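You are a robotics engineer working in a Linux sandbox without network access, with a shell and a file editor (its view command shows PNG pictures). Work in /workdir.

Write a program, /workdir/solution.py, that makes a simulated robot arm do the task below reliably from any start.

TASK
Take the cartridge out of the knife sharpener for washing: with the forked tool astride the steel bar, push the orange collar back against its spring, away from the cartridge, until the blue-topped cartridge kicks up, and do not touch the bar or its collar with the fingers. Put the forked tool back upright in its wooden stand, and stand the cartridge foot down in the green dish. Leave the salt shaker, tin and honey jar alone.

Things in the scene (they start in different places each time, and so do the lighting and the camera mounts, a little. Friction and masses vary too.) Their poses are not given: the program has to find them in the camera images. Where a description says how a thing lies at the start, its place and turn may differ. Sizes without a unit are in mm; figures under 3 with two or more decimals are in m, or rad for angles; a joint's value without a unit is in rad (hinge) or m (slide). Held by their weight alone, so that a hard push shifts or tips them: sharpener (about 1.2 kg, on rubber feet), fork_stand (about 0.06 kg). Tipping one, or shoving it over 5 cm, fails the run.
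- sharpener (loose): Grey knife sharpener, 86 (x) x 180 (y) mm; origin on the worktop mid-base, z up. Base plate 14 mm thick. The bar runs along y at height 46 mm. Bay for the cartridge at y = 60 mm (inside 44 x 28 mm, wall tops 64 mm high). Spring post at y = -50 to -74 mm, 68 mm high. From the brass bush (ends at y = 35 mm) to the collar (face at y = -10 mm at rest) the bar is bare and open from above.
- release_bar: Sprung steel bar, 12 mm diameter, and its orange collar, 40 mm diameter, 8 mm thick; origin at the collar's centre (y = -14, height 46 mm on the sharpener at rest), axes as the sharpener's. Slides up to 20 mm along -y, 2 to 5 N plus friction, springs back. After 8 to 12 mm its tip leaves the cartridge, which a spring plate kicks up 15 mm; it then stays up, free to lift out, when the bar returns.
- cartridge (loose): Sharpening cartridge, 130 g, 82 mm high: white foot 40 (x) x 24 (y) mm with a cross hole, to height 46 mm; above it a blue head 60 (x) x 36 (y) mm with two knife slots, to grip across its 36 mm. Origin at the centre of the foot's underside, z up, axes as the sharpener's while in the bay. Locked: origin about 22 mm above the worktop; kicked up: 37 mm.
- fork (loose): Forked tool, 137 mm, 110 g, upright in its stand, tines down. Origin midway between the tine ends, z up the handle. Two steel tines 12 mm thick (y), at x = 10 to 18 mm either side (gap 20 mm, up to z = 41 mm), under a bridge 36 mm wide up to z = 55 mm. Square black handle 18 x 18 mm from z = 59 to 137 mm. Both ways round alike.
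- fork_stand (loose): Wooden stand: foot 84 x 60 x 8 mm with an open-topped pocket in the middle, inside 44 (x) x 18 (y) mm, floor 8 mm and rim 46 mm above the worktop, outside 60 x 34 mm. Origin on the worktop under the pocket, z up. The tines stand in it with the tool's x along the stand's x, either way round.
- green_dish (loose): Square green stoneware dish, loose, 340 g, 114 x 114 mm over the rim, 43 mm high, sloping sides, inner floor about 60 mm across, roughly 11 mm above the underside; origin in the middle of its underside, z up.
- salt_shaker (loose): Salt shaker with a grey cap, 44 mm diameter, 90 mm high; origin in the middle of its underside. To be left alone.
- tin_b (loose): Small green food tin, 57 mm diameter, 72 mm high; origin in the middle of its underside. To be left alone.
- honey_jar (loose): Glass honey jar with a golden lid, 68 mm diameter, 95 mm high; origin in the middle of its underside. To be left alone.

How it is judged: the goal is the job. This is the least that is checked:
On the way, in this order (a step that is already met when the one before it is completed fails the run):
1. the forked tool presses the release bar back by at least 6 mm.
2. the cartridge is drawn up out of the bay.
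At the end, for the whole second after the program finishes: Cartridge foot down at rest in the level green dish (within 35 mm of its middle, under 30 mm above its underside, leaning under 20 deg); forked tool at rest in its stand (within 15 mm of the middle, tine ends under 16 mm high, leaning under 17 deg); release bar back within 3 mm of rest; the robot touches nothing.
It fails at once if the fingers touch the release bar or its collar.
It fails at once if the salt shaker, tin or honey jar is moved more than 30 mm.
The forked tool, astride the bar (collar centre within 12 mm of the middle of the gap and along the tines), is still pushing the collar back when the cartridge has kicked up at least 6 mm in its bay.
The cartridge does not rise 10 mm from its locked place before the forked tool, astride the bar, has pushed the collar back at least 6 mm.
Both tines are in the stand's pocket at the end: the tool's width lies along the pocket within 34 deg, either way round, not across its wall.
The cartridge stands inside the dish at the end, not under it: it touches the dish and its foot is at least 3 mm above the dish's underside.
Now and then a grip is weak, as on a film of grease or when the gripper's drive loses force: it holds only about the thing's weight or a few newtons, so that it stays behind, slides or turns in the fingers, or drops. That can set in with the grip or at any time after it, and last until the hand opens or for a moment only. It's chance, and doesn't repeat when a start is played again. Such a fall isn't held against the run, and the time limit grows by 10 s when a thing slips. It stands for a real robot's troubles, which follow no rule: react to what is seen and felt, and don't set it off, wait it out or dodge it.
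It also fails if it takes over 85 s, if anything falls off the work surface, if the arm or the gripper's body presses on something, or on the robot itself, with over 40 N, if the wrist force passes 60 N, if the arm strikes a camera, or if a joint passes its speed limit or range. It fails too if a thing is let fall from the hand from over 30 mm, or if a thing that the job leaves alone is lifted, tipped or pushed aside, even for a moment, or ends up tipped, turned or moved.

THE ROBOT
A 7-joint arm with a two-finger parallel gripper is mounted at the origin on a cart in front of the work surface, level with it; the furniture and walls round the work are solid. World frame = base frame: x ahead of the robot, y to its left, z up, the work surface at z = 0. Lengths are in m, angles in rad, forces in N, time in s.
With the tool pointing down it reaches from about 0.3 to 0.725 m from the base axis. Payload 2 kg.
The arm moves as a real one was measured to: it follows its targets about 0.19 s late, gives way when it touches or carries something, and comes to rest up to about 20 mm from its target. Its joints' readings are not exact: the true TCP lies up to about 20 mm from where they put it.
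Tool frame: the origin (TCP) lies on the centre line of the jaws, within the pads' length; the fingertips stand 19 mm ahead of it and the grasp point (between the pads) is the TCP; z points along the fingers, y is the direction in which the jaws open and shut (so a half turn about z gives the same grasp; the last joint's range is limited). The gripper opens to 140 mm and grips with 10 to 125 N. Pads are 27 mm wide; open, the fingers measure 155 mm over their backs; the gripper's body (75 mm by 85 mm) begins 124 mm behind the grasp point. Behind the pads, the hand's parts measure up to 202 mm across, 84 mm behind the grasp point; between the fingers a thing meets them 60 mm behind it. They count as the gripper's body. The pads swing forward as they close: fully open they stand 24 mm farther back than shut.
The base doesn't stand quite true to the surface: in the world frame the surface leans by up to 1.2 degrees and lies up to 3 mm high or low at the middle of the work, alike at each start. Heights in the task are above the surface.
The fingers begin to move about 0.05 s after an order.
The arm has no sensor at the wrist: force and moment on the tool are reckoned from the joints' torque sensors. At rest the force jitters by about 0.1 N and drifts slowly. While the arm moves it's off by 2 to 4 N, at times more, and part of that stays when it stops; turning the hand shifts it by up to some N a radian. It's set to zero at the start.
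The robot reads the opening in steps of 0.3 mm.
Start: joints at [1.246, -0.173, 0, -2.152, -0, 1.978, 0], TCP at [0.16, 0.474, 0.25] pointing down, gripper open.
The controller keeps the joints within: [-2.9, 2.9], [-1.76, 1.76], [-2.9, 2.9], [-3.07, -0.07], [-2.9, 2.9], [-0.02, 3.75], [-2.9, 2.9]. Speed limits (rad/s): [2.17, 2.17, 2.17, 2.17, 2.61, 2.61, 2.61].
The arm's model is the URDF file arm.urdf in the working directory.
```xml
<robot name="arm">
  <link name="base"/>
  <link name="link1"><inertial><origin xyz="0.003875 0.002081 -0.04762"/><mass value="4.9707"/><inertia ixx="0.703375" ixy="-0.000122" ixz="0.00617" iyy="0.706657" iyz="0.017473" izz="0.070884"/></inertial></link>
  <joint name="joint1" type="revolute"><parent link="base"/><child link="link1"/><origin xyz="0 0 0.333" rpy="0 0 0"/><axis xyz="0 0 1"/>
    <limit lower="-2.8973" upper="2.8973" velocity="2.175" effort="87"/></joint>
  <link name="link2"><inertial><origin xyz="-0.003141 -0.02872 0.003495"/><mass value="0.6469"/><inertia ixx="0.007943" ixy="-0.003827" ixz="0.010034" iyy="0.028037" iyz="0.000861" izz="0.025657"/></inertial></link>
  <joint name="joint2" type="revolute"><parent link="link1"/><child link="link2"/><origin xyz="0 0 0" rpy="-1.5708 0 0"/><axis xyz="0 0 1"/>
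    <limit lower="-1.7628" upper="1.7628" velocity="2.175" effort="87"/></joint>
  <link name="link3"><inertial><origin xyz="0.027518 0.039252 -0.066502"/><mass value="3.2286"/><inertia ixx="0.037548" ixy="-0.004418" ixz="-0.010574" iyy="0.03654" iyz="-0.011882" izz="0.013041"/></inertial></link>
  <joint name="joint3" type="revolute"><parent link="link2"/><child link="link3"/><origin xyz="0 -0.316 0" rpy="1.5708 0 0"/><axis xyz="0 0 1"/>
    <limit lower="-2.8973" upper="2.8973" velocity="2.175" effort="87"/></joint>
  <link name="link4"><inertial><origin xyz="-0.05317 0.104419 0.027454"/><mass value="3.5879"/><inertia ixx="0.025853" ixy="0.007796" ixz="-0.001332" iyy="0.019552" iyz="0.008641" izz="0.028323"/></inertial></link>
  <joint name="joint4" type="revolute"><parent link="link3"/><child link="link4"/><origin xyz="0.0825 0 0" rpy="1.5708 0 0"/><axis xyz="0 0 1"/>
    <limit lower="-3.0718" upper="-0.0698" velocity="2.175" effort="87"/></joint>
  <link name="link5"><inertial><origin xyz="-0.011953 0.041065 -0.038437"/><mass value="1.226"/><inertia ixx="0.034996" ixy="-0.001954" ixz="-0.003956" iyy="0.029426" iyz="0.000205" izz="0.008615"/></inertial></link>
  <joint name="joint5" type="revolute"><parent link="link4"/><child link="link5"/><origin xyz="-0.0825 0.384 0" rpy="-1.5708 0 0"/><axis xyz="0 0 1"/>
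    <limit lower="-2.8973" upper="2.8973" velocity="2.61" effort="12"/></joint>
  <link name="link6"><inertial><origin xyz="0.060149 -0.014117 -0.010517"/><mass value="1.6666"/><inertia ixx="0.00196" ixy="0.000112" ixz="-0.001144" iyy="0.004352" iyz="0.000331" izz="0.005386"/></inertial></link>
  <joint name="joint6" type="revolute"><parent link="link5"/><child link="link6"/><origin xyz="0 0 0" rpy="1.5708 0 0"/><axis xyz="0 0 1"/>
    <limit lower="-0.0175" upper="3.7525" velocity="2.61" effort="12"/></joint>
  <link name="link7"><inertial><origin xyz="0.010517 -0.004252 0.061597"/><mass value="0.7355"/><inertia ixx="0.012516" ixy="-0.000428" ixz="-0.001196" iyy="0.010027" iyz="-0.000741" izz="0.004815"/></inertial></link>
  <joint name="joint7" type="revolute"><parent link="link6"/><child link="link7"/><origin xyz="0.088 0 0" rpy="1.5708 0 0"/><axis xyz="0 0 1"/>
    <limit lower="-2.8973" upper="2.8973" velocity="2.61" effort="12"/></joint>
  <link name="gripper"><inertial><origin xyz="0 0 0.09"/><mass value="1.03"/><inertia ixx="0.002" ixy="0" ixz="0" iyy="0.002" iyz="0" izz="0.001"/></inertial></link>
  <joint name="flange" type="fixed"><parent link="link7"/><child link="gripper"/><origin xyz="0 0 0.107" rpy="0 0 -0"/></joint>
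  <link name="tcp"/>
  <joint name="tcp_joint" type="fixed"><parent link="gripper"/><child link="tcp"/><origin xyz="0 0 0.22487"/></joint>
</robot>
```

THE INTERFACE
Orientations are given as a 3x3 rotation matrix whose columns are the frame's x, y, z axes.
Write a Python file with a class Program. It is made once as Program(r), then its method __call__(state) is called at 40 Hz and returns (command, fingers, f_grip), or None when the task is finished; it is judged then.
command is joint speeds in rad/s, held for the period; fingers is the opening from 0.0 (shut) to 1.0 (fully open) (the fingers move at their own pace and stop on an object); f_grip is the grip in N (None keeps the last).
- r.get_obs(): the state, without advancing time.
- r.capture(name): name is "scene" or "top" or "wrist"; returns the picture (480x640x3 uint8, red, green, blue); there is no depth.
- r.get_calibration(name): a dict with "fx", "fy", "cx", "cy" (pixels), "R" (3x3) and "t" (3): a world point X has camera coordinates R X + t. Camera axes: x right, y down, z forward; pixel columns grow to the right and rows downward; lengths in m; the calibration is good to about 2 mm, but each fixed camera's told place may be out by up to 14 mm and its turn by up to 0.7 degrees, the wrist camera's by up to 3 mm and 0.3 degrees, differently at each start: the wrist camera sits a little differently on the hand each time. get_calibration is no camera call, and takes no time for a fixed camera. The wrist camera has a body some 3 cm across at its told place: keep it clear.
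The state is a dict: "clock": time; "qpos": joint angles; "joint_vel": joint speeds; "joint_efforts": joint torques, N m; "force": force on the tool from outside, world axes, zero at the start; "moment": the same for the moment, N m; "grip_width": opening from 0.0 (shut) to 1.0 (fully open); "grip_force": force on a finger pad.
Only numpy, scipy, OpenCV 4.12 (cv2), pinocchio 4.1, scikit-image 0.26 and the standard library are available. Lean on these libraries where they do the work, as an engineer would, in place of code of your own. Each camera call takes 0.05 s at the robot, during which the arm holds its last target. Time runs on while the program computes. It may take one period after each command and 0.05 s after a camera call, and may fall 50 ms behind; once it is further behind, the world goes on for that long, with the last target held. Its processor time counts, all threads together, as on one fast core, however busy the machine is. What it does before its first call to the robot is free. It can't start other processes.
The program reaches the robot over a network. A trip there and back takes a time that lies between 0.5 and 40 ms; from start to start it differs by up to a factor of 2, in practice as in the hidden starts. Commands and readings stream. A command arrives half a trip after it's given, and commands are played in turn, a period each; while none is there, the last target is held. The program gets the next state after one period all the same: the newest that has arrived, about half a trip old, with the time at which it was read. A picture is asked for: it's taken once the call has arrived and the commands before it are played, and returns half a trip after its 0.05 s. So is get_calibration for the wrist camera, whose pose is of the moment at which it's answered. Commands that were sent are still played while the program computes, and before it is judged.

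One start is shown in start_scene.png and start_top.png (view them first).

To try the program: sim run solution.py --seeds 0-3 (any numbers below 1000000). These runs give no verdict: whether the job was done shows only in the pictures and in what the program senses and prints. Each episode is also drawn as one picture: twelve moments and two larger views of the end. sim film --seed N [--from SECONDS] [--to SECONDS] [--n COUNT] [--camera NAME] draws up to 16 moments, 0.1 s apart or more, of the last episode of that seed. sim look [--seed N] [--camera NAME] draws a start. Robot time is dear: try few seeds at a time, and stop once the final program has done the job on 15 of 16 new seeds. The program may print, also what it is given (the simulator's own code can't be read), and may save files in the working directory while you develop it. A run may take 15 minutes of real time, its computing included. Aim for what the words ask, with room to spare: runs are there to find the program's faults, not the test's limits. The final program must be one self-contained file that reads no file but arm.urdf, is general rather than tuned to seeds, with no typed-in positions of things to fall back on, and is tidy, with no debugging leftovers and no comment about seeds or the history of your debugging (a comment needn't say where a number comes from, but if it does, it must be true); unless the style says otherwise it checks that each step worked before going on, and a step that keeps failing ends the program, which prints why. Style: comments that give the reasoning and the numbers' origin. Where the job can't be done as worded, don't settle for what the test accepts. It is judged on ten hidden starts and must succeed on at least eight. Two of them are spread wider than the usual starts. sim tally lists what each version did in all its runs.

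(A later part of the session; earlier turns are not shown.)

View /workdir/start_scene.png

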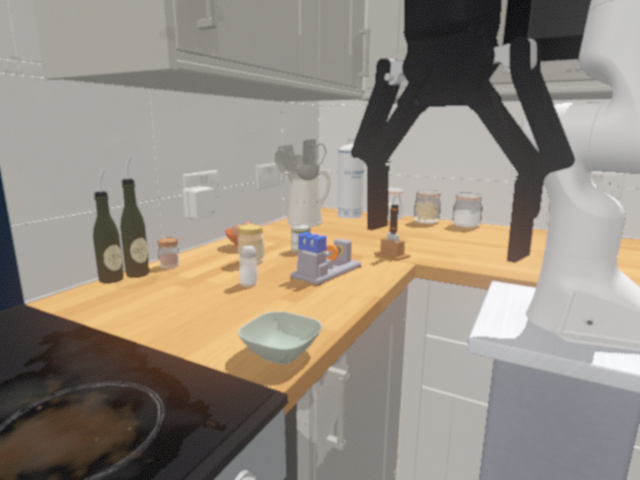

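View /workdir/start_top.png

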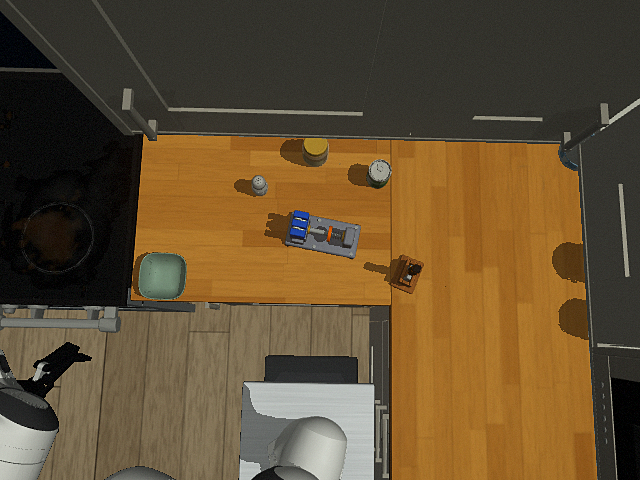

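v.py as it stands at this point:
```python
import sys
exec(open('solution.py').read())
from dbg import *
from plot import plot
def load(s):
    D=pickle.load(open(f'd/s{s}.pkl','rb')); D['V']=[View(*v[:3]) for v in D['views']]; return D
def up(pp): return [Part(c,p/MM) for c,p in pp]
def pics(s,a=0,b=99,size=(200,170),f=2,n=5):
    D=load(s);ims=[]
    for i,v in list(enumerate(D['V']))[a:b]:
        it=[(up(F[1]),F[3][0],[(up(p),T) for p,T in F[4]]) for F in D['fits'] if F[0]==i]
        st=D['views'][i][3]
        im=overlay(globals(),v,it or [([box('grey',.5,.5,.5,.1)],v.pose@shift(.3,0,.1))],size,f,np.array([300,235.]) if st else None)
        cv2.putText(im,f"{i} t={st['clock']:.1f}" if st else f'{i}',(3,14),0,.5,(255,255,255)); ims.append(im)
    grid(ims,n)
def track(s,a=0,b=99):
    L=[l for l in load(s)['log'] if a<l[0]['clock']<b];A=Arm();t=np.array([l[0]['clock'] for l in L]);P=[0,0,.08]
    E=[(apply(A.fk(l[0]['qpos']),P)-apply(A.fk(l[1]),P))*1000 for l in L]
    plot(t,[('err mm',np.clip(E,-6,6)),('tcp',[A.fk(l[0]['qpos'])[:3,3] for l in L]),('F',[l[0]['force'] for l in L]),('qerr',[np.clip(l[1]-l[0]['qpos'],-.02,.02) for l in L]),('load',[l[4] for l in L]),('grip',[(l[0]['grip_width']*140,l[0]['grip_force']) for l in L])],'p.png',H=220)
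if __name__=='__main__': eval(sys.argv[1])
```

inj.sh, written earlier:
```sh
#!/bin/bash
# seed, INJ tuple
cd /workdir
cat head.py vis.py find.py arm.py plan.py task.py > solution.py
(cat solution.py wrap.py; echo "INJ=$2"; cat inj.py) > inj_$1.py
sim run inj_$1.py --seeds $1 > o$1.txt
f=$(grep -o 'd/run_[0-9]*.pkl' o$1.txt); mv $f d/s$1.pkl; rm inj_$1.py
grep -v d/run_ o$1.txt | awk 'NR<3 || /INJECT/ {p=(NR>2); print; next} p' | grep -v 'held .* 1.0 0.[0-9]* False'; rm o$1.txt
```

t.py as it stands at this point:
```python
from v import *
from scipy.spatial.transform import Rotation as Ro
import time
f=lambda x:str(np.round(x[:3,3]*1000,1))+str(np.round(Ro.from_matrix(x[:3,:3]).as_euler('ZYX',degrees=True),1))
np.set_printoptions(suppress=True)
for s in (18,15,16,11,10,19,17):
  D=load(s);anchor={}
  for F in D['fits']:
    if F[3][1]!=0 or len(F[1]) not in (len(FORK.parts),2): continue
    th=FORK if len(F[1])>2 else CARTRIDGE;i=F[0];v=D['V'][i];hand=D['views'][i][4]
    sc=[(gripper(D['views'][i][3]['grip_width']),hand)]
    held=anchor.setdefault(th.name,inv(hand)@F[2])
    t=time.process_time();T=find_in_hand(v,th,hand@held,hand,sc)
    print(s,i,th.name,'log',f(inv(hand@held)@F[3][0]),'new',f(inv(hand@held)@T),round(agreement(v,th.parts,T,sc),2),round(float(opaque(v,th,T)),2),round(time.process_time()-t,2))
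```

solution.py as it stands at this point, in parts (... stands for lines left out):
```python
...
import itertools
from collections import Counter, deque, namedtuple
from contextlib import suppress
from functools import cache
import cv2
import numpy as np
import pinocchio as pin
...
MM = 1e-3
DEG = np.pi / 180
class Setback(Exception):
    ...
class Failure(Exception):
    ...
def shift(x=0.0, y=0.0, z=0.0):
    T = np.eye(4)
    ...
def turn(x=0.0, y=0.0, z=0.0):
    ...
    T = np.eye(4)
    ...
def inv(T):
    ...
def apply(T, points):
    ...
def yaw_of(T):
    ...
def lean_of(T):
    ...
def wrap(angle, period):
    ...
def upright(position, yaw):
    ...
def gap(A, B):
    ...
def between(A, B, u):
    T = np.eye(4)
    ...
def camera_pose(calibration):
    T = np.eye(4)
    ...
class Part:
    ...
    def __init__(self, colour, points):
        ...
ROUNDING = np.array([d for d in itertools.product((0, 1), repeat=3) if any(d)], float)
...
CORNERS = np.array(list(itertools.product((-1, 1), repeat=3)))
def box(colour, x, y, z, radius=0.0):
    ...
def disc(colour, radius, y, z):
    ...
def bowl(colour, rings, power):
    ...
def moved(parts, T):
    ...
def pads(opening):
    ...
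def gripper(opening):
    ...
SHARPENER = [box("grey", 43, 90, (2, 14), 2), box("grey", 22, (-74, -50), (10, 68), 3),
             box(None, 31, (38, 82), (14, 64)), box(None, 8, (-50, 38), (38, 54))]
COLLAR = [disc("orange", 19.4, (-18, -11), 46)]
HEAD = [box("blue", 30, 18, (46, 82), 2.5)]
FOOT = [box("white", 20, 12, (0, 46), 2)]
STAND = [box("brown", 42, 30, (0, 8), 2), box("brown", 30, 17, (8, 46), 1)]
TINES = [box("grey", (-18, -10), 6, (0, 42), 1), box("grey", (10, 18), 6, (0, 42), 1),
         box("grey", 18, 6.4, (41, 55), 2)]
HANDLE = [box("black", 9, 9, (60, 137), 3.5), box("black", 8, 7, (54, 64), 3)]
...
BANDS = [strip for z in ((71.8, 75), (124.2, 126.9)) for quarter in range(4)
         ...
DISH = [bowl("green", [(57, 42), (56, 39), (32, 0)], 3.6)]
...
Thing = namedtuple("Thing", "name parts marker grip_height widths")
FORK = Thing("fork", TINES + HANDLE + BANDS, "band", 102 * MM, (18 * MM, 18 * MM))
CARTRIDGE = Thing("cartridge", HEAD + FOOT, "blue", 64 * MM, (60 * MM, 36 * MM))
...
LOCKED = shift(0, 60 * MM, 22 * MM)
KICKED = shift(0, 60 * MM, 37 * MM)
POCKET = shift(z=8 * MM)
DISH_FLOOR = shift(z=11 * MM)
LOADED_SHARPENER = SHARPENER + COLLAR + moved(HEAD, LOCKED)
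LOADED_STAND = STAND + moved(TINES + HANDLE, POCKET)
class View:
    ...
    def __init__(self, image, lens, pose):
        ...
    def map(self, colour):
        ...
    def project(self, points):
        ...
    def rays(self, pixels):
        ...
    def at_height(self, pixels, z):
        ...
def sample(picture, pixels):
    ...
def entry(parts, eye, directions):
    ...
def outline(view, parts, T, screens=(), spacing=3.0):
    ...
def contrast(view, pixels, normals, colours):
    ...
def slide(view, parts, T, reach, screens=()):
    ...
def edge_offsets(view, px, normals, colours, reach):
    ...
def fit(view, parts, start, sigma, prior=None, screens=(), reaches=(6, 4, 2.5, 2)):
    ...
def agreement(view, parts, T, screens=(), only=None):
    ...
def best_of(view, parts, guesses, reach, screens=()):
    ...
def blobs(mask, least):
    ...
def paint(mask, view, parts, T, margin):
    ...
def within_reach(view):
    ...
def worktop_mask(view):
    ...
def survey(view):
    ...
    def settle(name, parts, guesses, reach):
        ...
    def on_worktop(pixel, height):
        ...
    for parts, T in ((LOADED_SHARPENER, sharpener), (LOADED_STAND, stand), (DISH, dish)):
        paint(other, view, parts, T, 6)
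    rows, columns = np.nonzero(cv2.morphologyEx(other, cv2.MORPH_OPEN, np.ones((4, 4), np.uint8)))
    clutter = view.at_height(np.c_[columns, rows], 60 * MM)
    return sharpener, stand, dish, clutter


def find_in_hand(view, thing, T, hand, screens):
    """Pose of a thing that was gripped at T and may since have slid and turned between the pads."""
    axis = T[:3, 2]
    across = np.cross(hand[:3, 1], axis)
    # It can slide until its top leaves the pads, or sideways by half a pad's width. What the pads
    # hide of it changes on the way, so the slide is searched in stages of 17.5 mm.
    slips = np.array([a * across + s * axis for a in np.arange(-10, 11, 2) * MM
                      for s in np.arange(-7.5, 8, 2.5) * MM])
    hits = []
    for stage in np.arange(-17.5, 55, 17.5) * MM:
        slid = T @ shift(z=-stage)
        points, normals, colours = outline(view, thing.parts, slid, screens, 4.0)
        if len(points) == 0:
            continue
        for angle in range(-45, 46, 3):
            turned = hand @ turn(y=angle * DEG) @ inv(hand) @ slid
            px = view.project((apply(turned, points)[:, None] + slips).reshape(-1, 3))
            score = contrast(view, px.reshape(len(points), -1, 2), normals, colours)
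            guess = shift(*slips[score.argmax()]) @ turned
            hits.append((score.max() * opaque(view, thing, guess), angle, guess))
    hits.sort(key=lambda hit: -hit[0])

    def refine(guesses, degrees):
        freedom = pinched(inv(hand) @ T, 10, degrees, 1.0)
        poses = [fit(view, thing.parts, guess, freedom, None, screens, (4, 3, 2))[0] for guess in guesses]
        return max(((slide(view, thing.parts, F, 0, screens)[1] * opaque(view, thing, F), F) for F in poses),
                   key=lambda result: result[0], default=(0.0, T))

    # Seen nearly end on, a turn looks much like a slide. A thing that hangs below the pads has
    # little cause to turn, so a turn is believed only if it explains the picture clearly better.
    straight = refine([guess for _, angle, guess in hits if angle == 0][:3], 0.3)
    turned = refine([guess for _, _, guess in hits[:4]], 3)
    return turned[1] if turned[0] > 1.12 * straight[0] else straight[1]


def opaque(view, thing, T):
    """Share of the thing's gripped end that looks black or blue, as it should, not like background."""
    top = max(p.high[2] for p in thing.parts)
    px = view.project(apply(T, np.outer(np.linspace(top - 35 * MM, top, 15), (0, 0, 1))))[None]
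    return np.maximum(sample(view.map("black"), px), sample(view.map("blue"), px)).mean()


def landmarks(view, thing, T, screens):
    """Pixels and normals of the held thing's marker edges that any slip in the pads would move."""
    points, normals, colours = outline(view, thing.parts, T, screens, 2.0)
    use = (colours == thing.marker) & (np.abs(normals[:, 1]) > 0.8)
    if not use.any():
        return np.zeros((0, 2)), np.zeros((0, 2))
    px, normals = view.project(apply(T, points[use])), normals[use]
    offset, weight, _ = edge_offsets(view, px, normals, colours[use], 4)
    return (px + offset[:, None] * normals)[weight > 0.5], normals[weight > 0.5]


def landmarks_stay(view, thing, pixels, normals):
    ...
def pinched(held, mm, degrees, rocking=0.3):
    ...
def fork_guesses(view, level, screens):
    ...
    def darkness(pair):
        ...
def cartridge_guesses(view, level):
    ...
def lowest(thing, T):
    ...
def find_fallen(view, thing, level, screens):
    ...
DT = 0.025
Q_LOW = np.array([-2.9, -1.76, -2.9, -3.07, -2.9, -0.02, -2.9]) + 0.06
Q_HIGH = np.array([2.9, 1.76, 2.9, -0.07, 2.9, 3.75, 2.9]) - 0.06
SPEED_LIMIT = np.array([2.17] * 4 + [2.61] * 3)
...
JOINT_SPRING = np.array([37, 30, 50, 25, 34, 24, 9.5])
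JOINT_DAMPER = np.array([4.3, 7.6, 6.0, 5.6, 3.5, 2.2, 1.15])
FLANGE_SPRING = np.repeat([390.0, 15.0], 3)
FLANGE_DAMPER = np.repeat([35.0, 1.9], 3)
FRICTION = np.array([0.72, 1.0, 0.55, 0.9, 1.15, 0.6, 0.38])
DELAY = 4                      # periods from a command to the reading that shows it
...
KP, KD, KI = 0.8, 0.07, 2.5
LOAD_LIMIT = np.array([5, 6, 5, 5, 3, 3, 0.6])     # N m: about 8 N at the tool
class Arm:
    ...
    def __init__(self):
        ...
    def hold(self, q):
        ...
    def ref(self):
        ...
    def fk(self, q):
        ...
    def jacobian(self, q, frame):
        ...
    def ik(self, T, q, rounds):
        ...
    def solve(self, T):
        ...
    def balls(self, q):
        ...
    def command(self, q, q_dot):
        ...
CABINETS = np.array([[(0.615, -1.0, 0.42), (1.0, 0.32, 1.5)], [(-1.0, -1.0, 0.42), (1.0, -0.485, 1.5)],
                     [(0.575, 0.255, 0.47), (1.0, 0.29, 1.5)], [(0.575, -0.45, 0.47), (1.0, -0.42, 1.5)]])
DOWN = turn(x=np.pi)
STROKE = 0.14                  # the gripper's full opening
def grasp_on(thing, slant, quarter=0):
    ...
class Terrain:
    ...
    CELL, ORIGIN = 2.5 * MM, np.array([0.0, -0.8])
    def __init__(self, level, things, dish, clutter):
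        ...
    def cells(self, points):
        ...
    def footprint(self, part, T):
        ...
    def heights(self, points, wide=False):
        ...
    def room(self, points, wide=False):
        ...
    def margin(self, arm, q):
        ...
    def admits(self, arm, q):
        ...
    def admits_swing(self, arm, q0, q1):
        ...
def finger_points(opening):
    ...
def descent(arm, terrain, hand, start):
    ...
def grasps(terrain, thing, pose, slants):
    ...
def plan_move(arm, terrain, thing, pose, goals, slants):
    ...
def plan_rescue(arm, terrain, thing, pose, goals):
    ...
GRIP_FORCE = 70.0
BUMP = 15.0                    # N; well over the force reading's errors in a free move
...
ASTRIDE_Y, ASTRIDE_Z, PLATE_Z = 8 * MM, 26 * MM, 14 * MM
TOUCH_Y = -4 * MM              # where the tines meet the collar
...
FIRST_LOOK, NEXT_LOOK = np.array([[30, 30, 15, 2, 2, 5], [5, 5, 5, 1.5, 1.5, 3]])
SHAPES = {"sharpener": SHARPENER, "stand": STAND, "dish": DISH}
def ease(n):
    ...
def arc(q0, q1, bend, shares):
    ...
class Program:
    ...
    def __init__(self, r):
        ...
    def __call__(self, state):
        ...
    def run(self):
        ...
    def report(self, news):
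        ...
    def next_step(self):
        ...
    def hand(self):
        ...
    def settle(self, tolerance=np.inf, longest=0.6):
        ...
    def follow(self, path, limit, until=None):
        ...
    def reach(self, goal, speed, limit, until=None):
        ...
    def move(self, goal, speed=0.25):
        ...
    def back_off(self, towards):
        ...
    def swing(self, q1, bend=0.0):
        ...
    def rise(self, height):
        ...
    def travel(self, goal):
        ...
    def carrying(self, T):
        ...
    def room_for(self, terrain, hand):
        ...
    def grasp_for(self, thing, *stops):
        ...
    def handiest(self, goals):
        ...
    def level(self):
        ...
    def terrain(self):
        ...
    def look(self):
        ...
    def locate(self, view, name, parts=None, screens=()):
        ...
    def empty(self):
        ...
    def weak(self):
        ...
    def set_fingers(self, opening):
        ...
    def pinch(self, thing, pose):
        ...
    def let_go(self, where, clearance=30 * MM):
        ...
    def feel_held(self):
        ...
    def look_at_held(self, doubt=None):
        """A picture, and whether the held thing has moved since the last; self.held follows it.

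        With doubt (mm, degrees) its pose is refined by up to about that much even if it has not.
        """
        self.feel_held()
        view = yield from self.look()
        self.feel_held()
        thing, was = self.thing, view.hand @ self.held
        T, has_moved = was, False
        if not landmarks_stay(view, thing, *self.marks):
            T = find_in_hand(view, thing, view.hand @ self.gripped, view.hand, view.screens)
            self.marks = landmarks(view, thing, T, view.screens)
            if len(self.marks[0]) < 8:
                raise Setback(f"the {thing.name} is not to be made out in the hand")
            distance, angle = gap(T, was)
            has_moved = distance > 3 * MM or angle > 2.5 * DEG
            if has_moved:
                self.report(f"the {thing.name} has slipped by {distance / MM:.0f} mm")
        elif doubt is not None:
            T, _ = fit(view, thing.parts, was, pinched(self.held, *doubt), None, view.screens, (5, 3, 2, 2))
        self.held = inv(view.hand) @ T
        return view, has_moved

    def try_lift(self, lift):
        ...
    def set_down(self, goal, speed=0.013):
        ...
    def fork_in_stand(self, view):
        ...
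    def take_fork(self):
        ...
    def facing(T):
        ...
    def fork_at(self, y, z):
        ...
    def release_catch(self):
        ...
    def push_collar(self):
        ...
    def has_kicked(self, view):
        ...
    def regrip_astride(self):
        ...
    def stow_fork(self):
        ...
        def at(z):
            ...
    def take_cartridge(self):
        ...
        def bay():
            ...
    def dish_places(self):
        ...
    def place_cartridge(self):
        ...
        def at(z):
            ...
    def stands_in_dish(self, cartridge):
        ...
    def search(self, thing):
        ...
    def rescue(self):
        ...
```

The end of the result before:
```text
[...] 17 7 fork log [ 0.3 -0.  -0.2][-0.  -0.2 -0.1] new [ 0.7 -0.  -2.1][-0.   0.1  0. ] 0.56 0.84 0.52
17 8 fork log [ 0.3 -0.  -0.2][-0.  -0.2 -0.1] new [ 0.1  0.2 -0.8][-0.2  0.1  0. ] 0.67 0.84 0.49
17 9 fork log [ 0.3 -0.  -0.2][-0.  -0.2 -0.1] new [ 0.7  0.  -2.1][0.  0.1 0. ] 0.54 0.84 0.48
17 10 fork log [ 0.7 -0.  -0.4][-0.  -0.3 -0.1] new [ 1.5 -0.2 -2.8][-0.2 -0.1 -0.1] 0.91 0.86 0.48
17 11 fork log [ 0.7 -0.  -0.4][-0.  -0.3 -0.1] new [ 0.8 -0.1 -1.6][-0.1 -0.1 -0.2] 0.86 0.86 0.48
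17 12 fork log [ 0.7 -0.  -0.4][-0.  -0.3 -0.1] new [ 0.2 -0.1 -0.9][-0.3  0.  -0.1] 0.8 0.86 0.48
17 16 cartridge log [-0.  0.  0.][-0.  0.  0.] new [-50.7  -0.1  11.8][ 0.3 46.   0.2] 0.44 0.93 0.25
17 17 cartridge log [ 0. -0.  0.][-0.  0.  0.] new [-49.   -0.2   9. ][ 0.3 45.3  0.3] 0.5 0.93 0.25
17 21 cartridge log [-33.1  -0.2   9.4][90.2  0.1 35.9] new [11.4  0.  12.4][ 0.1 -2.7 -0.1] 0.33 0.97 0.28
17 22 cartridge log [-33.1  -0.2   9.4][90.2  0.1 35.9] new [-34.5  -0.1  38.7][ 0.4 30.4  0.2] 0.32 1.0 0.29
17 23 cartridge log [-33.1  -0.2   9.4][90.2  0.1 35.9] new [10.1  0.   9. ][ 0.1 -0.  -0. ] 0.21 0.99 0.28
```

```bash
cd /workdir && python3 - <<'E'
s=open('find.py').read()
a=s.index('    def refine(guesses, degrees)');b=s.index('def landmarks(')
new='''    def refine(guesses, degrees):
        results = []
        for guess in guesses:
            F, share = fit(view, thing.parts, guess, pinched(inv(hand) @ T, 10, degrees, 1.0), None,
                           screens, (4, 3, 2))
            # The score alone would favour poses that show much outline, matching or not.
            results.append((slide(view, thing.parts, F, 0, screens)[1] * share * opaque(view, thing, F), F))
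        return max(results, key=lambda result: result[0])

    # Seen nearly end on, a turn looks much like a slide. A thing that hangs below the pads has
    # little cause to turn, so a turn is believed only if it explains the picture clearly better.
    straight = refine([T] + [guess for _, angle, guess in hits if angle == 0][:3], 0.3)
    turned = refine([last] + [guess for _, _, guess in hits[:4]], 3)
    return turned[1] if turned[0] > 1.25 * straight[0] else straight[1]


def opaque(view, thing, T):
    """Share of the thing's gripped end through which no worktop is seen."""
    top = max(p.high[2] for p in thing.parts)
    px = view.project(apply(T, np.outer(np.linspace(top - 35 * MM, top, 15), (0, 0, 1))))
    return np.mean(sample(view.map("grey"), px[None]) > 0.4)


'''
s=s[:a]+new+s[b:]
s=s.replace('''def find_in_hand(view, thing, T, hand, screens):
    """Pose of a thing that was gripped at T and may since have slid and turned between the pads."""
''','''def find_in_hand(view, thing, T, last, hand, screens):
    """Pose of a thing, gripped at T and last seen at last, that may have slid and turned since."""
''')
open('find.py','w').write(s)
s=open('task.py').read()
s=s.replace("view.hand @ self.gripped, view.hand,","view.hand @ self.gripped, was, view.hand,")
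open('task.py','w').write(s)
s=open('t.py').read()
s=s.replace("find_in_hand(v,th,hand@held,hand,sc)","find_in_hand(v,th,hand@held,F[2],hand,sc)").replace("    print(s,i,","    if gap(T,F[3][0])[0]>.0035 or gap(hand@held,T)[0]>.005: print(s,i,").replace("19,17)","19,17,9,12,7,13)")
open('t.py','w').write(s)
E
cat head.py vis.py find.py arm.py plan.py task.py > solution.py; python3 t.py
```

```text
18 6 fork log [-41.   -0.1   5.5][-0. 15.  0.] new [ -2.5  -1.4 -47.9][ 0.1 -0.1  1.8] 0.58 0.87 0.72
18 7 fork log [-10.1  -1.2 -11.2][ 0.  -4.2  0.1] new [ -1.4  -1.6 -50.3][ 0.7 -0.1  0.1] 0.61 0.87 0.54
18 8 fork log [-10.1  -1.2 -11.2][ 0.  -4.2  0.1] new [ -3.   -2.9 -39.6][ 0.6 -1.7 -1.2] 0.77 0.87 0.54
18 9 fork log [-10.1  -1.2 -11.2][ 0.  -4.2  0.1] new [ -2.1  -2.  -47.8][ 1.  -0.2 -0.1] 0.62 0.87 0.53
18 10 fork log [-10.1  -1.4 -11.2][ 0.1 -4.2 -0.1] new [ -2.3  -2.1 -47.8][ 1.  -0.2 -0.2] 0.64 0.93 0.52
18 11 fork log [-10.1  -1.4 -11.2][ 0.1 -4.2 -0.1] new [ -2.8  -3.  -40. ][ 0.6 -1.7 -1.2] 0.78 0.87 0.71
18 12 fork log [-10.1  -1.4 -11.2][ 0.1 -4.2 -0.1] new [ -2.5  -3.1 -39.8][ 0.7 -1.9 -1.2] 0.76 0.87 0.72
18 13 fork log [-10.   -1.6 -11.2][ 0.2 -4.2 -0.2] new [ -2.8  -3.  -40. ][ 0.6 -1.7 -1.2] 0.78 0.87 0.52
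18 14 fork log [-10.   -1.6 -11.2][ 0.2 -4.2 -0.2] new [ -2.8  -3.1 -39.9][ 0.6 -1.7 -1.2] 0.79 0.87 0.52
18 15 fork log [-10.   -1.6 -11.2][ 0.2 -4.2 -0.2] new [ -4.7  -1.7 -44.3][ 0.8  0.  -0.4] 0.74 0.87 0.53
18 16 fork log [-10.1  -1.7 -11.1][ 0.3 -4.2 -0.3] new [ -2.8  -3.1 -40.1][ 0.6 -1.7 -1.3] 0.78 0.87 0.53
18 17 fork log [-10.1  -1.7 -11.1][ 0.3 -4.2 -0.3] new [ -2.6  -3.2 -40.5][ 0.6 -1.7 -1.4] 0.81 0.87 0.52
18 18 fork log [-10.1  -1.7 -11.1][ 0.3 -4.2 -0.3] new [ -4.8  -1.7 -43.8][ 0.8 -0.  -0.4] 0.72 0.87 0.79
15 6 fork log [ -2.9  -0.4 -18.5][-0.  -0.2 -0. ] new [ -3.   -0.2 -19.3][0.  0.  0.1] 0.63 0.87 0.54
15 7 fork log [ -2.8  -0.7 -18.6][-0.  -0.3 -0.2] new [ -2.9  -0.7 -19. ][-0.  -0.1 -0.3] 0.8 0.33 0.53
15 8 fork log [ -2.8  -0.7 -18.6][-0.  -0.3 -0.2] new [ -2.9  -0.7 -19. ][ 0.1 -0.1 -0.3] 0.82 0.4 0.57
15 9 fork log [ -2.8  -0.7 -18.6][-0.  -0.3 -0.2] new [ -3.7  -0.7 -17.8][ 0.2 -0.  -0.3] 0.8 0.47 0.64
16 17 cartridge log [ -6.7   0.2 -37.9][-0.1 -0.  -0.1] new [ -6.5  -0.1 -38.3][-0.4 -0.  -0.2] 0.67 1.0 0.28
16 18 cartridge log [ -6.7   0.2 -37.9][-0.1 -0.  -0.1] new [ -5.3  -0.1 -40.7][-0.3 -0.  -0.2] 0.68 1.0 0.27
16 19 cartridge log [ -6.7   0.2 -37.9][-0.1 -0.  -0.1] new [ -5.8  -0.2 -39.6][-0.5 -0.  -0.2] 0.68 1.0 0.28
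11 18 cartridge log [0. 0. 0.][-0.  0. -0.] new [-2.3 -0.2  2.8][ 0.3  0.  -0.3] 0.74 1.0 0.29
11 19 cartridge log [-0.  0.  0.][-0.  0.  0.] new [-2.3 -0.7  2.9][ 0.5  0.  -0.6] 0.83 1.0 0.28
11 20 cartridge log [-0. -0.  0.][0. 0. 0.] new [-2.5 -0.3  3.1][ 0.4  0.  -0.4] 0.74 1.0 0.27
11 21 cartridge log [ 0. -0.  0.][ 0.  0. -0.] new [-2.4 -0.3  3.1][ 0.4  0.  -0.3] 0.75 1.0 0.28
10 19 cartridge log [0. 0. 0.][ 0.  0. -0.] new [ 5.6 -0.2  3.4][ 0.9 -7.6 -0.6] 0.94 1.0 0.29
17 21 cartridge log [-33.1  -0.2   9.4][90.2  0.1 35.9] new [-33.4  -0.3   9.8][90.4  0.4 36.1] 0.92 1.0 0.32
17 22 cartridge log [-33.1  -0.2   9.4][90.2  0.1 35.9] new [-33.1  -0.6   9.6][90.2  0.7 35.4] 0.8 1.0 0.34
17 23 cartridge log [-33.1  -0.2   9.4][90.2  0.1 35.9] new [-33.2   0.2   9.5][90.2 -0.4 35.7] 0.57 1.0 0.45
9 3 fork log [ 0. -0. -0.][0. 0. 0.] new [-1.8  0.   8.4][-0.1 -1.7 -0.5] 0.82 0.4 0.56
12 19 cartridge log [ 0. -0.  0.][-0.  0.  0.] new [-2.3 -0.4  2.7][ 0.4 -0.  -0.6] 0.89 1.0 0.52
7 9 fork log [-0.8 -0.4 -0.5][-0.  -0.3 -0.1] new [-3.1 -0.   4.5][-0.  -1.2 -0.1] 0.53 0.93 0.58
13 8 fork log [-45.7  -0.8  13.1][-0.2 32.7 -0.3] new [-45.7  -0.9  13.4][-0.6 32.5 -0.8] 0.92 0.93 0.57
13 9 fork log [-39.   -0.5   8.1][-0.3 32.6 -0.5] new [-38.9  -0.5   9.7][-0.9 31.2 -0.9] 0.94 0.93 0.55
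13 10 fork log [-39.   -0.5   8.1][-0.3 32.6 -0.5] new [-39.2  -0.5   9.3][-0.8 31.9 -0.8] 0.95 0.8 0.56
13 11 fork log [-39.   -0.5   8.1][-0.3 32.6 -0.5] new [-37.7  -0.   15.1][-0.5 26.8 -0.5] 0.73 0.87 0.57
13 28 cartridge log [ 0. -0.  0.][ 0.  0. -0.] new [ 6.1 -0.3  3.8][ 0.7 -8.  -0.4] 0.92 1.0 0.33
```

```bash
cd /workdir && ./inj.sh 18 "('fork','d[\"sharpener\"]<80 and L[\"sharpener\"][2]<70',10,12)"; ./inj.sh 19 "('fork','d[\"sharpener\"]<80 and L[\"sharpener\"][2]<100',14,12)"
```

```text
seed 18: ran (39.24 s, 0.32 s of it while the program computed)
  peaks (forces smoothed over 0.04 s; joint_speed as a share of its limit): {'wrist_N': 5.72, 'joint_speed': 0.55}
    10.0 INJECT [459.3 -21.7  71.4][-15.2  -1.7   0.6]
    10.2 s: the fork has slipped by 40 mm.
    10.2    held [ -3.1  -1.3 -40. ][0.  0.2 2.2] 55 0.02 3.5 True 0.0
    10.2 sharpener [458.8 -28.9   4.5][-14.7  -2.2   0.8] d [-1.2  2.6  1.5][ 0.1 -0.2  0.2] 0.95
    10.2 s: gripping the fork afresh on the sharpener.
    10.8    stopped [ 1.87  0.1  11.99] [-0.9   0.82  4.91]
    15.6    held [-0.  0.  0.][ 0.  0. -0.] 55 0.96 0.22 False 68.18
    15.6 kick True [(34, 0.91), (35, 0.91)] collar -16.64
    17.8 swing margin 131.39 z 0.25 0.25
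    19.3 stand [ 404.8 -221.1    1. ][-6.9 -1.7 -1.3] d [ 0.4 -2.7 -1.3][ 0.  -0.3  0.1] 1.0
    20.3 stand [ 404.7 -217.8    1.2][-6.7 -1.8 -1.2] d [-0.5  3.3  0.3][ 0.2 -0.   0.1] 1.0
    22.9    stopped [-0.   -0.16  4.6 ] [-3.05  1.79 14.14]
    24.9 stand [ 404.7 -218.8    1.4][-6.7 -1.7 -0.9] d [ 0.1 -1.   0.2][-0.1  0.   0.2] 0.99
    24.9 slant 8.0 0.02
    24.9 swing margin 120.58 z 0.19 0.19
    27.2 sharpener [460.7 -26.4   6.1][-14.3  -1.3   2.5] d [1.3 2.9 1.6][0.4 0.9 1.7] 0.92
    30.6 swing margin 6.38 z 0.21 0.21
    33.4 dish [523.9 326.8   6.8][15.7 -2.4  1.4] d [10.8 20.9  5.5][ 1.7 -2.4  1.4] 1.0
    33.4 swing margin 29.43 z 0.21 0.13
    35.0 dish [521.6 328.5   6.9][16.3 -2.4  1.1] d [-1.7  2.2  0.2][ 0.7  0.  -0.3] 1.0
    36.1    stopped [-0.04  0.16  9.39] [-1.43  0.23  5.25]
    Done: the fork is in its stand and the cartridge stands in the dish.
seed 18 drawn, picture: /workdir/pics/film_64_18.png
1 run
seed 19: ran (37.8 s, 0.38 s of it while the program computed)
  peaks (forces smoothed over 0.04 s; joint_speed as a share of its limit): {'wrist_N': 5.99, 'joint_speed': 0.38}
    9.3 INJECT [500.5 -66.3 105.7][-15.8  -2.1   0.8]
    9.8 s: the fork has slipped by 80 mm.
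    9.8    held [ 70.2   1.  -37.8][  0.1 -32.2  -0.6] 53 0.0 3.5 True 68.42
    9.8 sharpener [499.4 -75.1   6.5][-15.4  -2.1   0.9] d [-1.6  2.5  0.4][0.5 0.  0.2] 0.91
    9.8 s: gripping the fork afresh on the sharpener.
    10.4    stopped [ 2.39  0.44 15.77] [-1.75 -0.98  2.99]
    15.1 kick True [(35, 0.94), (36, 0.94)] collar -15.88
    16.4    held [0. 0. 0.][0. 0. 0.] 53 0.98 0.18 False 68.43
    17.4 swing margin 9.79 z 0.25 0.25
    19.3    held [-0.6 -0.3  0.2][-0.   0.2 -0.2] 53 0.98 0.31 False 68.38
    19.3 stand [558.8 346.4   9. ][20.6 -1.9 -0.9] d [ 1.4 -3.4  0.8][-0.6 -0.1 -0. ] 1.0
    20.3    held [-0. -0. -0.][ 0.  0. -0.] 53 0.98 0.32 False 68.35
    20.3 stand [556.4 348.3   7.7][20.5 -2.1 -1.1] d [-1.6  2.7 -1.3][-0.  -0.2 -0.2] 0.97
    23.1    stopped [1.27 0.81 5.1 ] [-0.67 -0.32  3.01]
    23.2    held [-0. -0. -0.][-0.  0.  0.] 53 0.96 0.3 False 68.77
    25.1 stand [557.  347.9   7.8][20.6 -1.8 -0.7] d [ 0.4 -0.6  0.1][0.  0.3 0.4] 0.97
    25.1 slant 8.0 0.02
    25.1 swing margin 15.49 z 0.19 0.2
    27.4 sharpener [501.1 -73.7   5.5][-15.5  -1.1   2.5] d [ 1.3  1.7 -1. ][-0.1  1.   1.5] 0.92
    30.4 swing margin 72.59 z 0.16 0.16
    32.0    held [0. 0. 0.][ 0.  0. -0.] 27 0.89 0.6 False 69.27
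    32.0 dish [ 466.5 -307.4    5. ][27.8 -2.3  0.7] d [-21.2  -6.8  -2.1][ 1.5 -2.3  0.7] 0.95
    32.0 swing margin 93.65 z 0.16 0.14
    33.4 dish [ 465.4 -306.1    3.2][28.8 -2.3  0.4] d [-0.4  1.7 -1.8][ 0.9  0.  -0.2] 0.94
    34.7    stopped [ 0.19 -0.78  6.8 ] [-2.25  1.15  5.36]
    Done: the fork is in its stand and the cartridge stands in the dish.
seed 19 drawn, picture: /workdir/pics/film_65_19.png
1 run
```

```bash
cd /workdir && python3 v.py 'pics(19,5,13,(240,240),2,4)'; sim film --seed 19 --from 9.2 --to 13.5 --n 12 --camera wrist | tail -1
```

View /workdir/m.png

```text
picture: /workdir/pics/part_5_19.png
```

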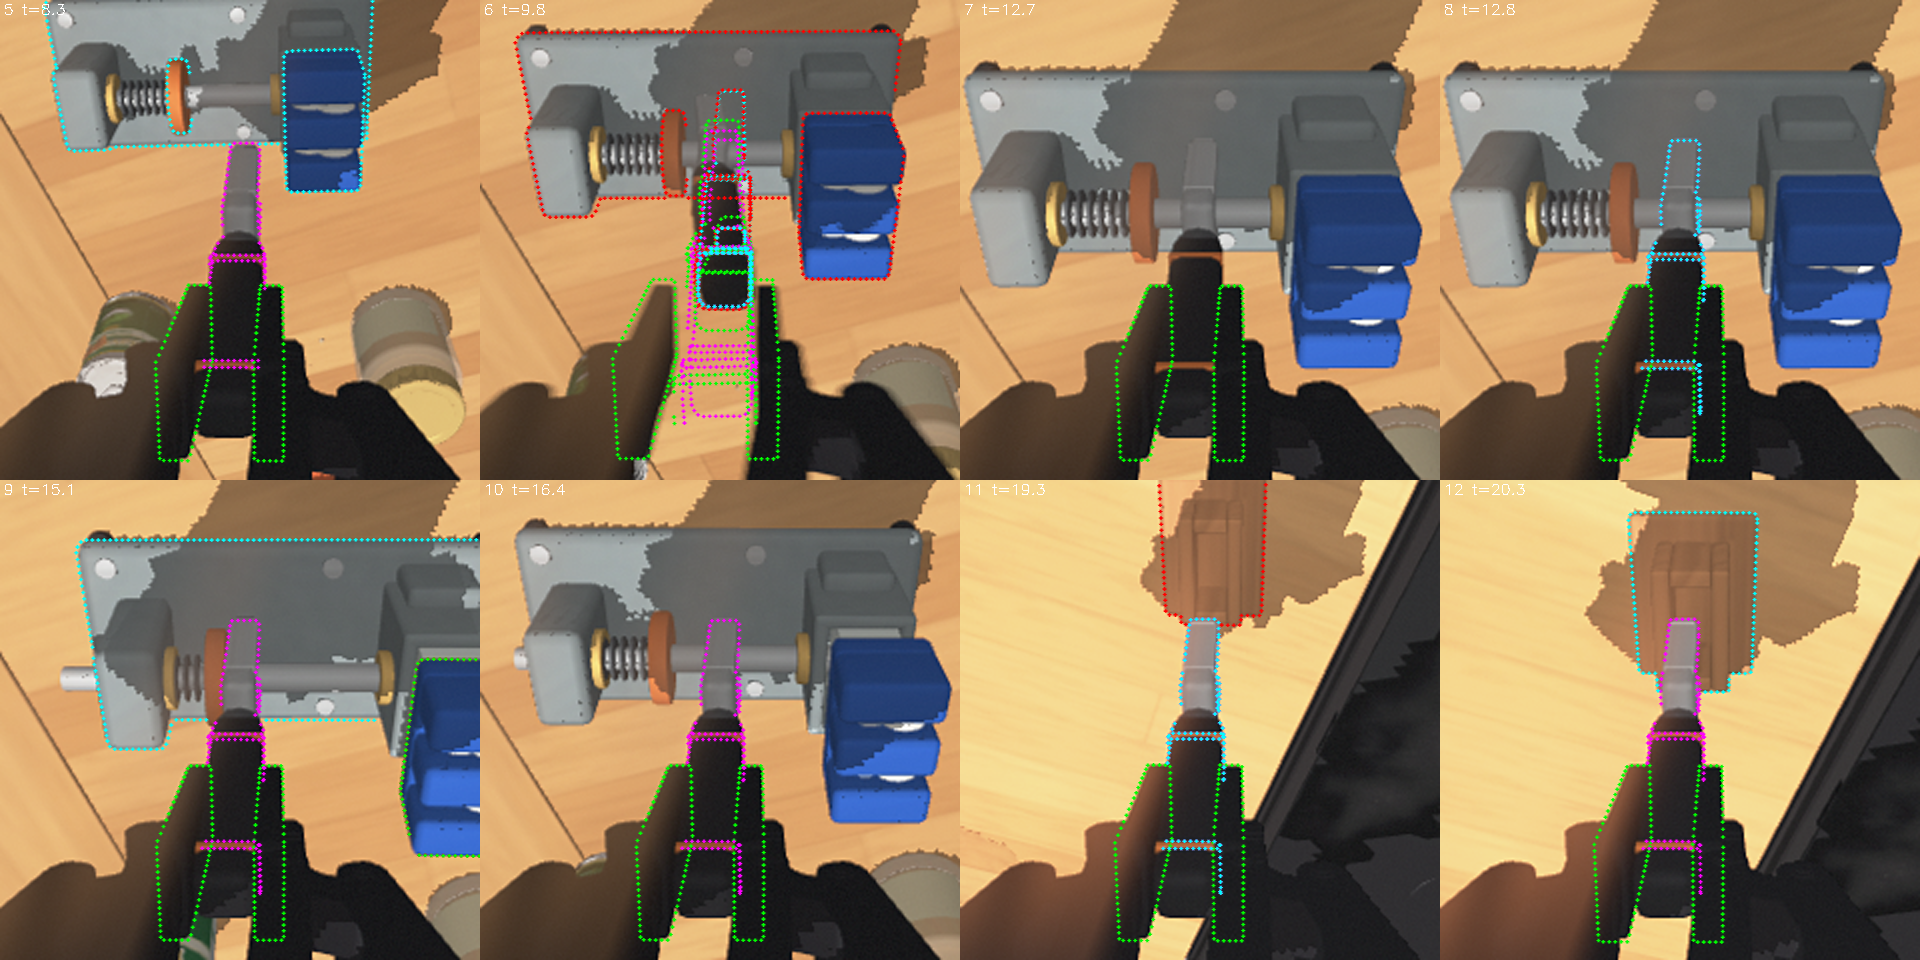

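```bash
cd /workdir && cat > t.py <<'E'
from v import *
np.set_printoptions(suppress=True)
ims=[]
for s in range(7,20):
  D=load(s)
  L=[F for F in D['fits'] if len(F[1])==2 and F[1][0][0]=='black']
  print(s,[(F[0],round(float(F[3][1]),2),np.round((inv(F[2])@F[3][0])[:3,3]*1000,1).tolist()) for F in L[:4]])
  if s in (19,18,15,16):
    F=L[0];ims.append(overlay(globals(),D['V'][F[0]],[(up(F[1]),F[3][0],[])],(300,260),2,np.array([300,340.])))
grid(ims,2)
E
python3 t.py
```

View /workdir/m.png

```text
7 [(0, 0.61, [0.8, 0.8, -1.7])]
8 [(0, 0.63, [1.2, 1.2, -0.4])]
9 [(0, 0.6, [-0.1, -1.2, -1.9])]
10 [(0, 0.56, [1.7, 2.2, 0.2])]
11 [(0, 0.61, [2.4, -1.1, 0.0])]
12 [(0, 0.62, [-0.6, 0.6, -2.3])]
13 [(0, 0.5, [-0.2, -1.6, -2.9])]
14 [(0, 0.53, [1.1, -0.3, -0.9])]
15 [(0, 0.59, [0.2, 3.0, -2.4])]
16 [(0, 0.23, [2.3, 1.2, 0.8]), (1, 0.22, [2.1, 1.3, 0.6]), (2, 0.3, [3.2, 0.7, 0.4]), (3, 0.29, [3.2, 0.8, 0.3])]
17 [(0, 0.62, [-1.4, 0.5, -2.2])]
18 [(0, 0.64, [2.0, -0.3, -1.5])]
19 [(0, 0.05, [0.4, 0.6, 0.1]), (1, 0.13, [1.2, 1.3, 0.7]), (2, 0.2, [0.7, 1.9, 0.1]), (3, 0.18, [0.9, 1.9, -0.3])]
```

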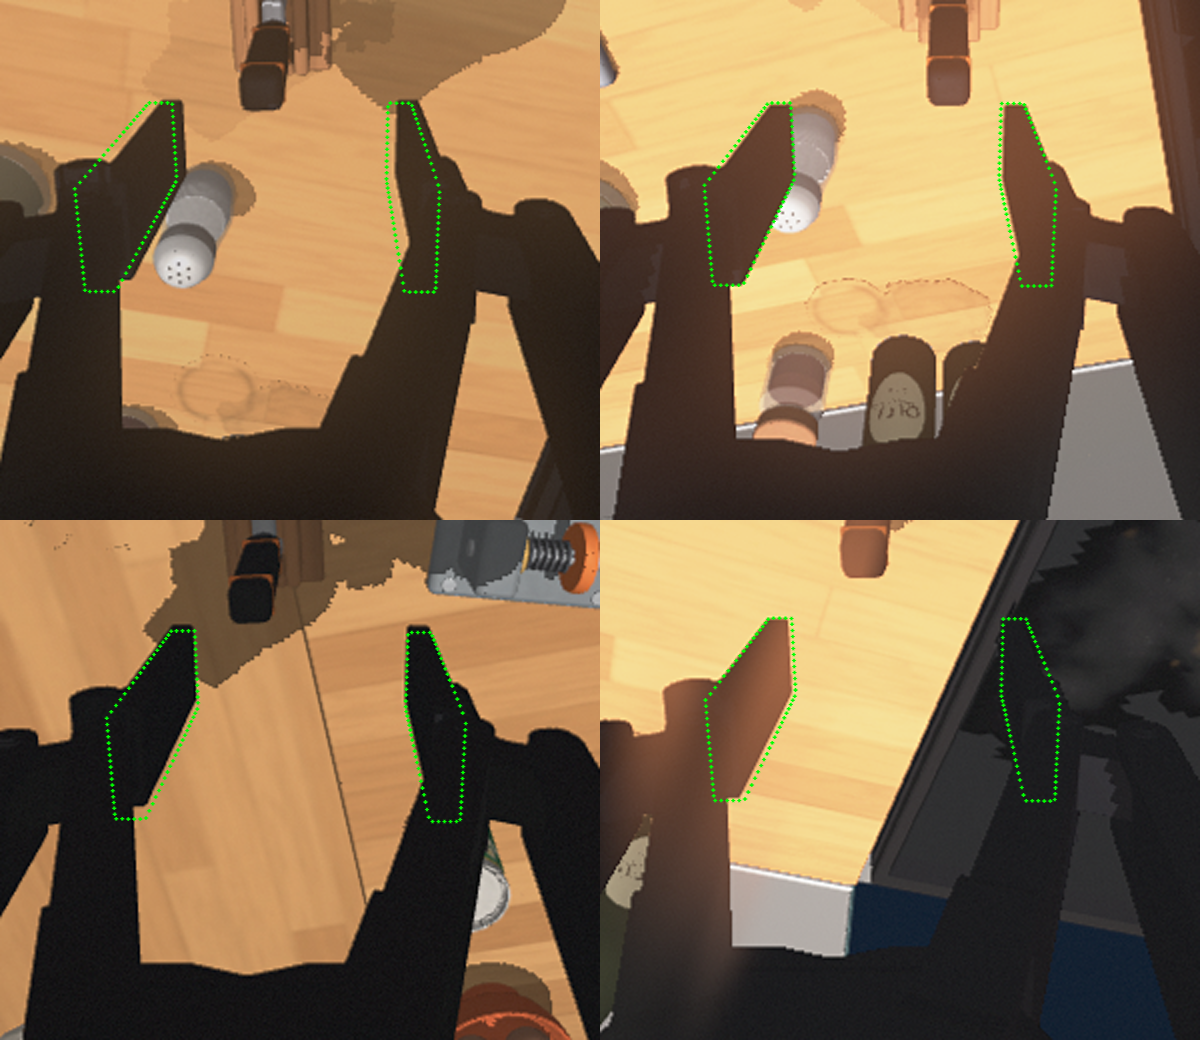

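```bash
cd /workdir && cat > t.py <<'E'
from v import *
np.set_printoptions(suppress=True)
for s in range(7,20):
  D=load(s)
  L=[F for F in D['fits'] if len(F[1])==2 and F[1][0][0]=='black']
  F=L[0];v=D['V'][F[0]];acc=F[3][1]>.3
  mount=inv(D['views'][0][4])@v.pose
  if acc: mount=inv(F[2])@F[3][0]@mount
  out=[]
  for i in (0,1,len([x for x in D['views'] if x[3]])-1):
    v=D['V'][i];hand=D['views'][i][4];v.pose=hand@mount;op=D['views'][i][3]['grip_width']
    v.maps['dark']=np.clip((0.9-np.exp(v.bright-v.wood_bright))/.6,0,1.3).astype(np.float32)
    for c in ('black','dark'):
      P=[Part(c,p.points/MM) for p in pads(op)]
      T,sh=fit(v,P,hand,[2,2,2,.2,.2,.2],reaches=(8,5,3,2));out.append(f"{c[0]}{sh:.2f}{np.round((inv(hand)@T)[:3,3]*1000,1)}".ljust(23))
  print(s,*out)
E
python3 t.py
```

```text
7 b0.61[ 0.8  0.8 -1.7]   d0.02[-0.7  1.3  0. ]   b0.61[ 0.9  0.8 -1.7]   d0.02[-0.6  1.2  0. ]   b0.60[ 0.6  0.9 -0.4]   d0.00[0. 0. 0.]        
8 b0.63[ 1.2  1.2 -0.4]   d0.02[ 0.4  1.3 -0.7]   b0.61[ 1.2  1.1 -0.6]   d0.03[ 0.5  1.7 -0.2]   b0.60[ 1.1  1.1 -1. ]   d0.00[-1.1  1.5 -0. ]  
9 b0.60[-0.1 -1.2 -1.9]   d0.61[ 0.  -1.1 -1.3]   b0.61[ 0.  -1.2 -2. ]   d0.61[ 0.1 -1.  -1.3]   b0.49[-0.  -1.  -1.5]   d0.51[-0.1 -1.  -1.1]  
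10 b0.56[1.7 2.2 0.2]      d0.02[-0.1  1.8 -0.2]   b0.56[1.8 2.2 0.7]      d0.03[ 0.4  2.1 -0.5]   b0.47[1.8 2.3 0.6]      d0.03[ 1.2  1.9 -0.8]  
11 b0.61[ 2.4 -1.1  0. ]   d0.02[ 2.4 -1.1 -0.5]   b0.56[ 2.3 -1.1  0. ]   d0.03[-0.2 -0.8  0. ]   b0.58[ 2.4 -1.   0. ]   d0.02[-0.2 -0.5  0.2]  
12 b0.62[-0.6  0.6 -2.3]   d0.03[ 0.2  0.8 -0.4]   b0.62[-0.6  0.5 -2.4]   d0.05[ 0.2  0.8 -0.4]   b0.38[0.7 1.5 1.5]      d0.02[ 0.1  0.4 -0.1]  
13 b0.50[-0.2 -1.6 -2.9]   d0.53[-0.1 -1.5 -2.5]   b0.52[-0.  -1.6 -2.6]   d0.53[-0.1 -1.5 -2.3]   b0.58[ 0.1 -1.5 -0.9]   d0.61[ 0.  -1.5 -1.4]  
14 b0.53[ 1.1 -0.3 -0.9]   d0.60[ 1.3 -0.3 -1.2]   b0.53[ 1.2 -0.3 -0.8]   d0.61[ 1.4 -0.3 -1.2]   b0.54[ 1.2 -0.3 -1.3]   d0.56[ 1.3 -0.3 -1.2]  
15 b0.59[ 0.2  3.  -2.4]   d0.60[ 0.1  3.  -2.7]   b0.54[ 0.1  3.  -2.6]   d0.54[ 0.   3.1 -2.7]   b0.54[ 0.1  3.1 -0.9]   d0.55[ 0.   3.  -2.2]  
16 b0.23[2.3 1.2 0.8]      d0.55[ 2.   0.4 -2.2]   b0.22[2.1 1.3 0.6]      d0.62[ 1.6  0.5 -2.5]   b0.61[ 2.1  0.5 -2.2]   d0.62[ 2.   0.6 -1.9]  
17 b0.62[-1.4  0.5 -2.2]   d0.03[-0.5  0.8 -0.2]   b0.62[-1.4  0.5 -2.2]   d0.02[-0.4  1.8 -0.2]   b0.37[0.4 2.  2.9]      d0.02[-1.1  1.8  0. ]  
18 b0.64[ 2.  -0.3 -1.5]   d0.10[-2.7  3.4 -0. ]   b0.65[ 1.9 -0.3 -1.5]   d0.03[ 0.4  1.  -0. ]   b0.66[ 2.  -0.3 -0.8]   d0.00[ 0.5 -0.4 -0. ]  
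19 b0.05[0.4 0.6 0.1]      d0.51[1.3 2.6 1.7]      b0.13[1.2 1.3 0.7]      d0.49[1.3 2.6 1.5]      b0.62[0.8 1.7 0.1]      d0.60[1.3 2.3 1.9]
```

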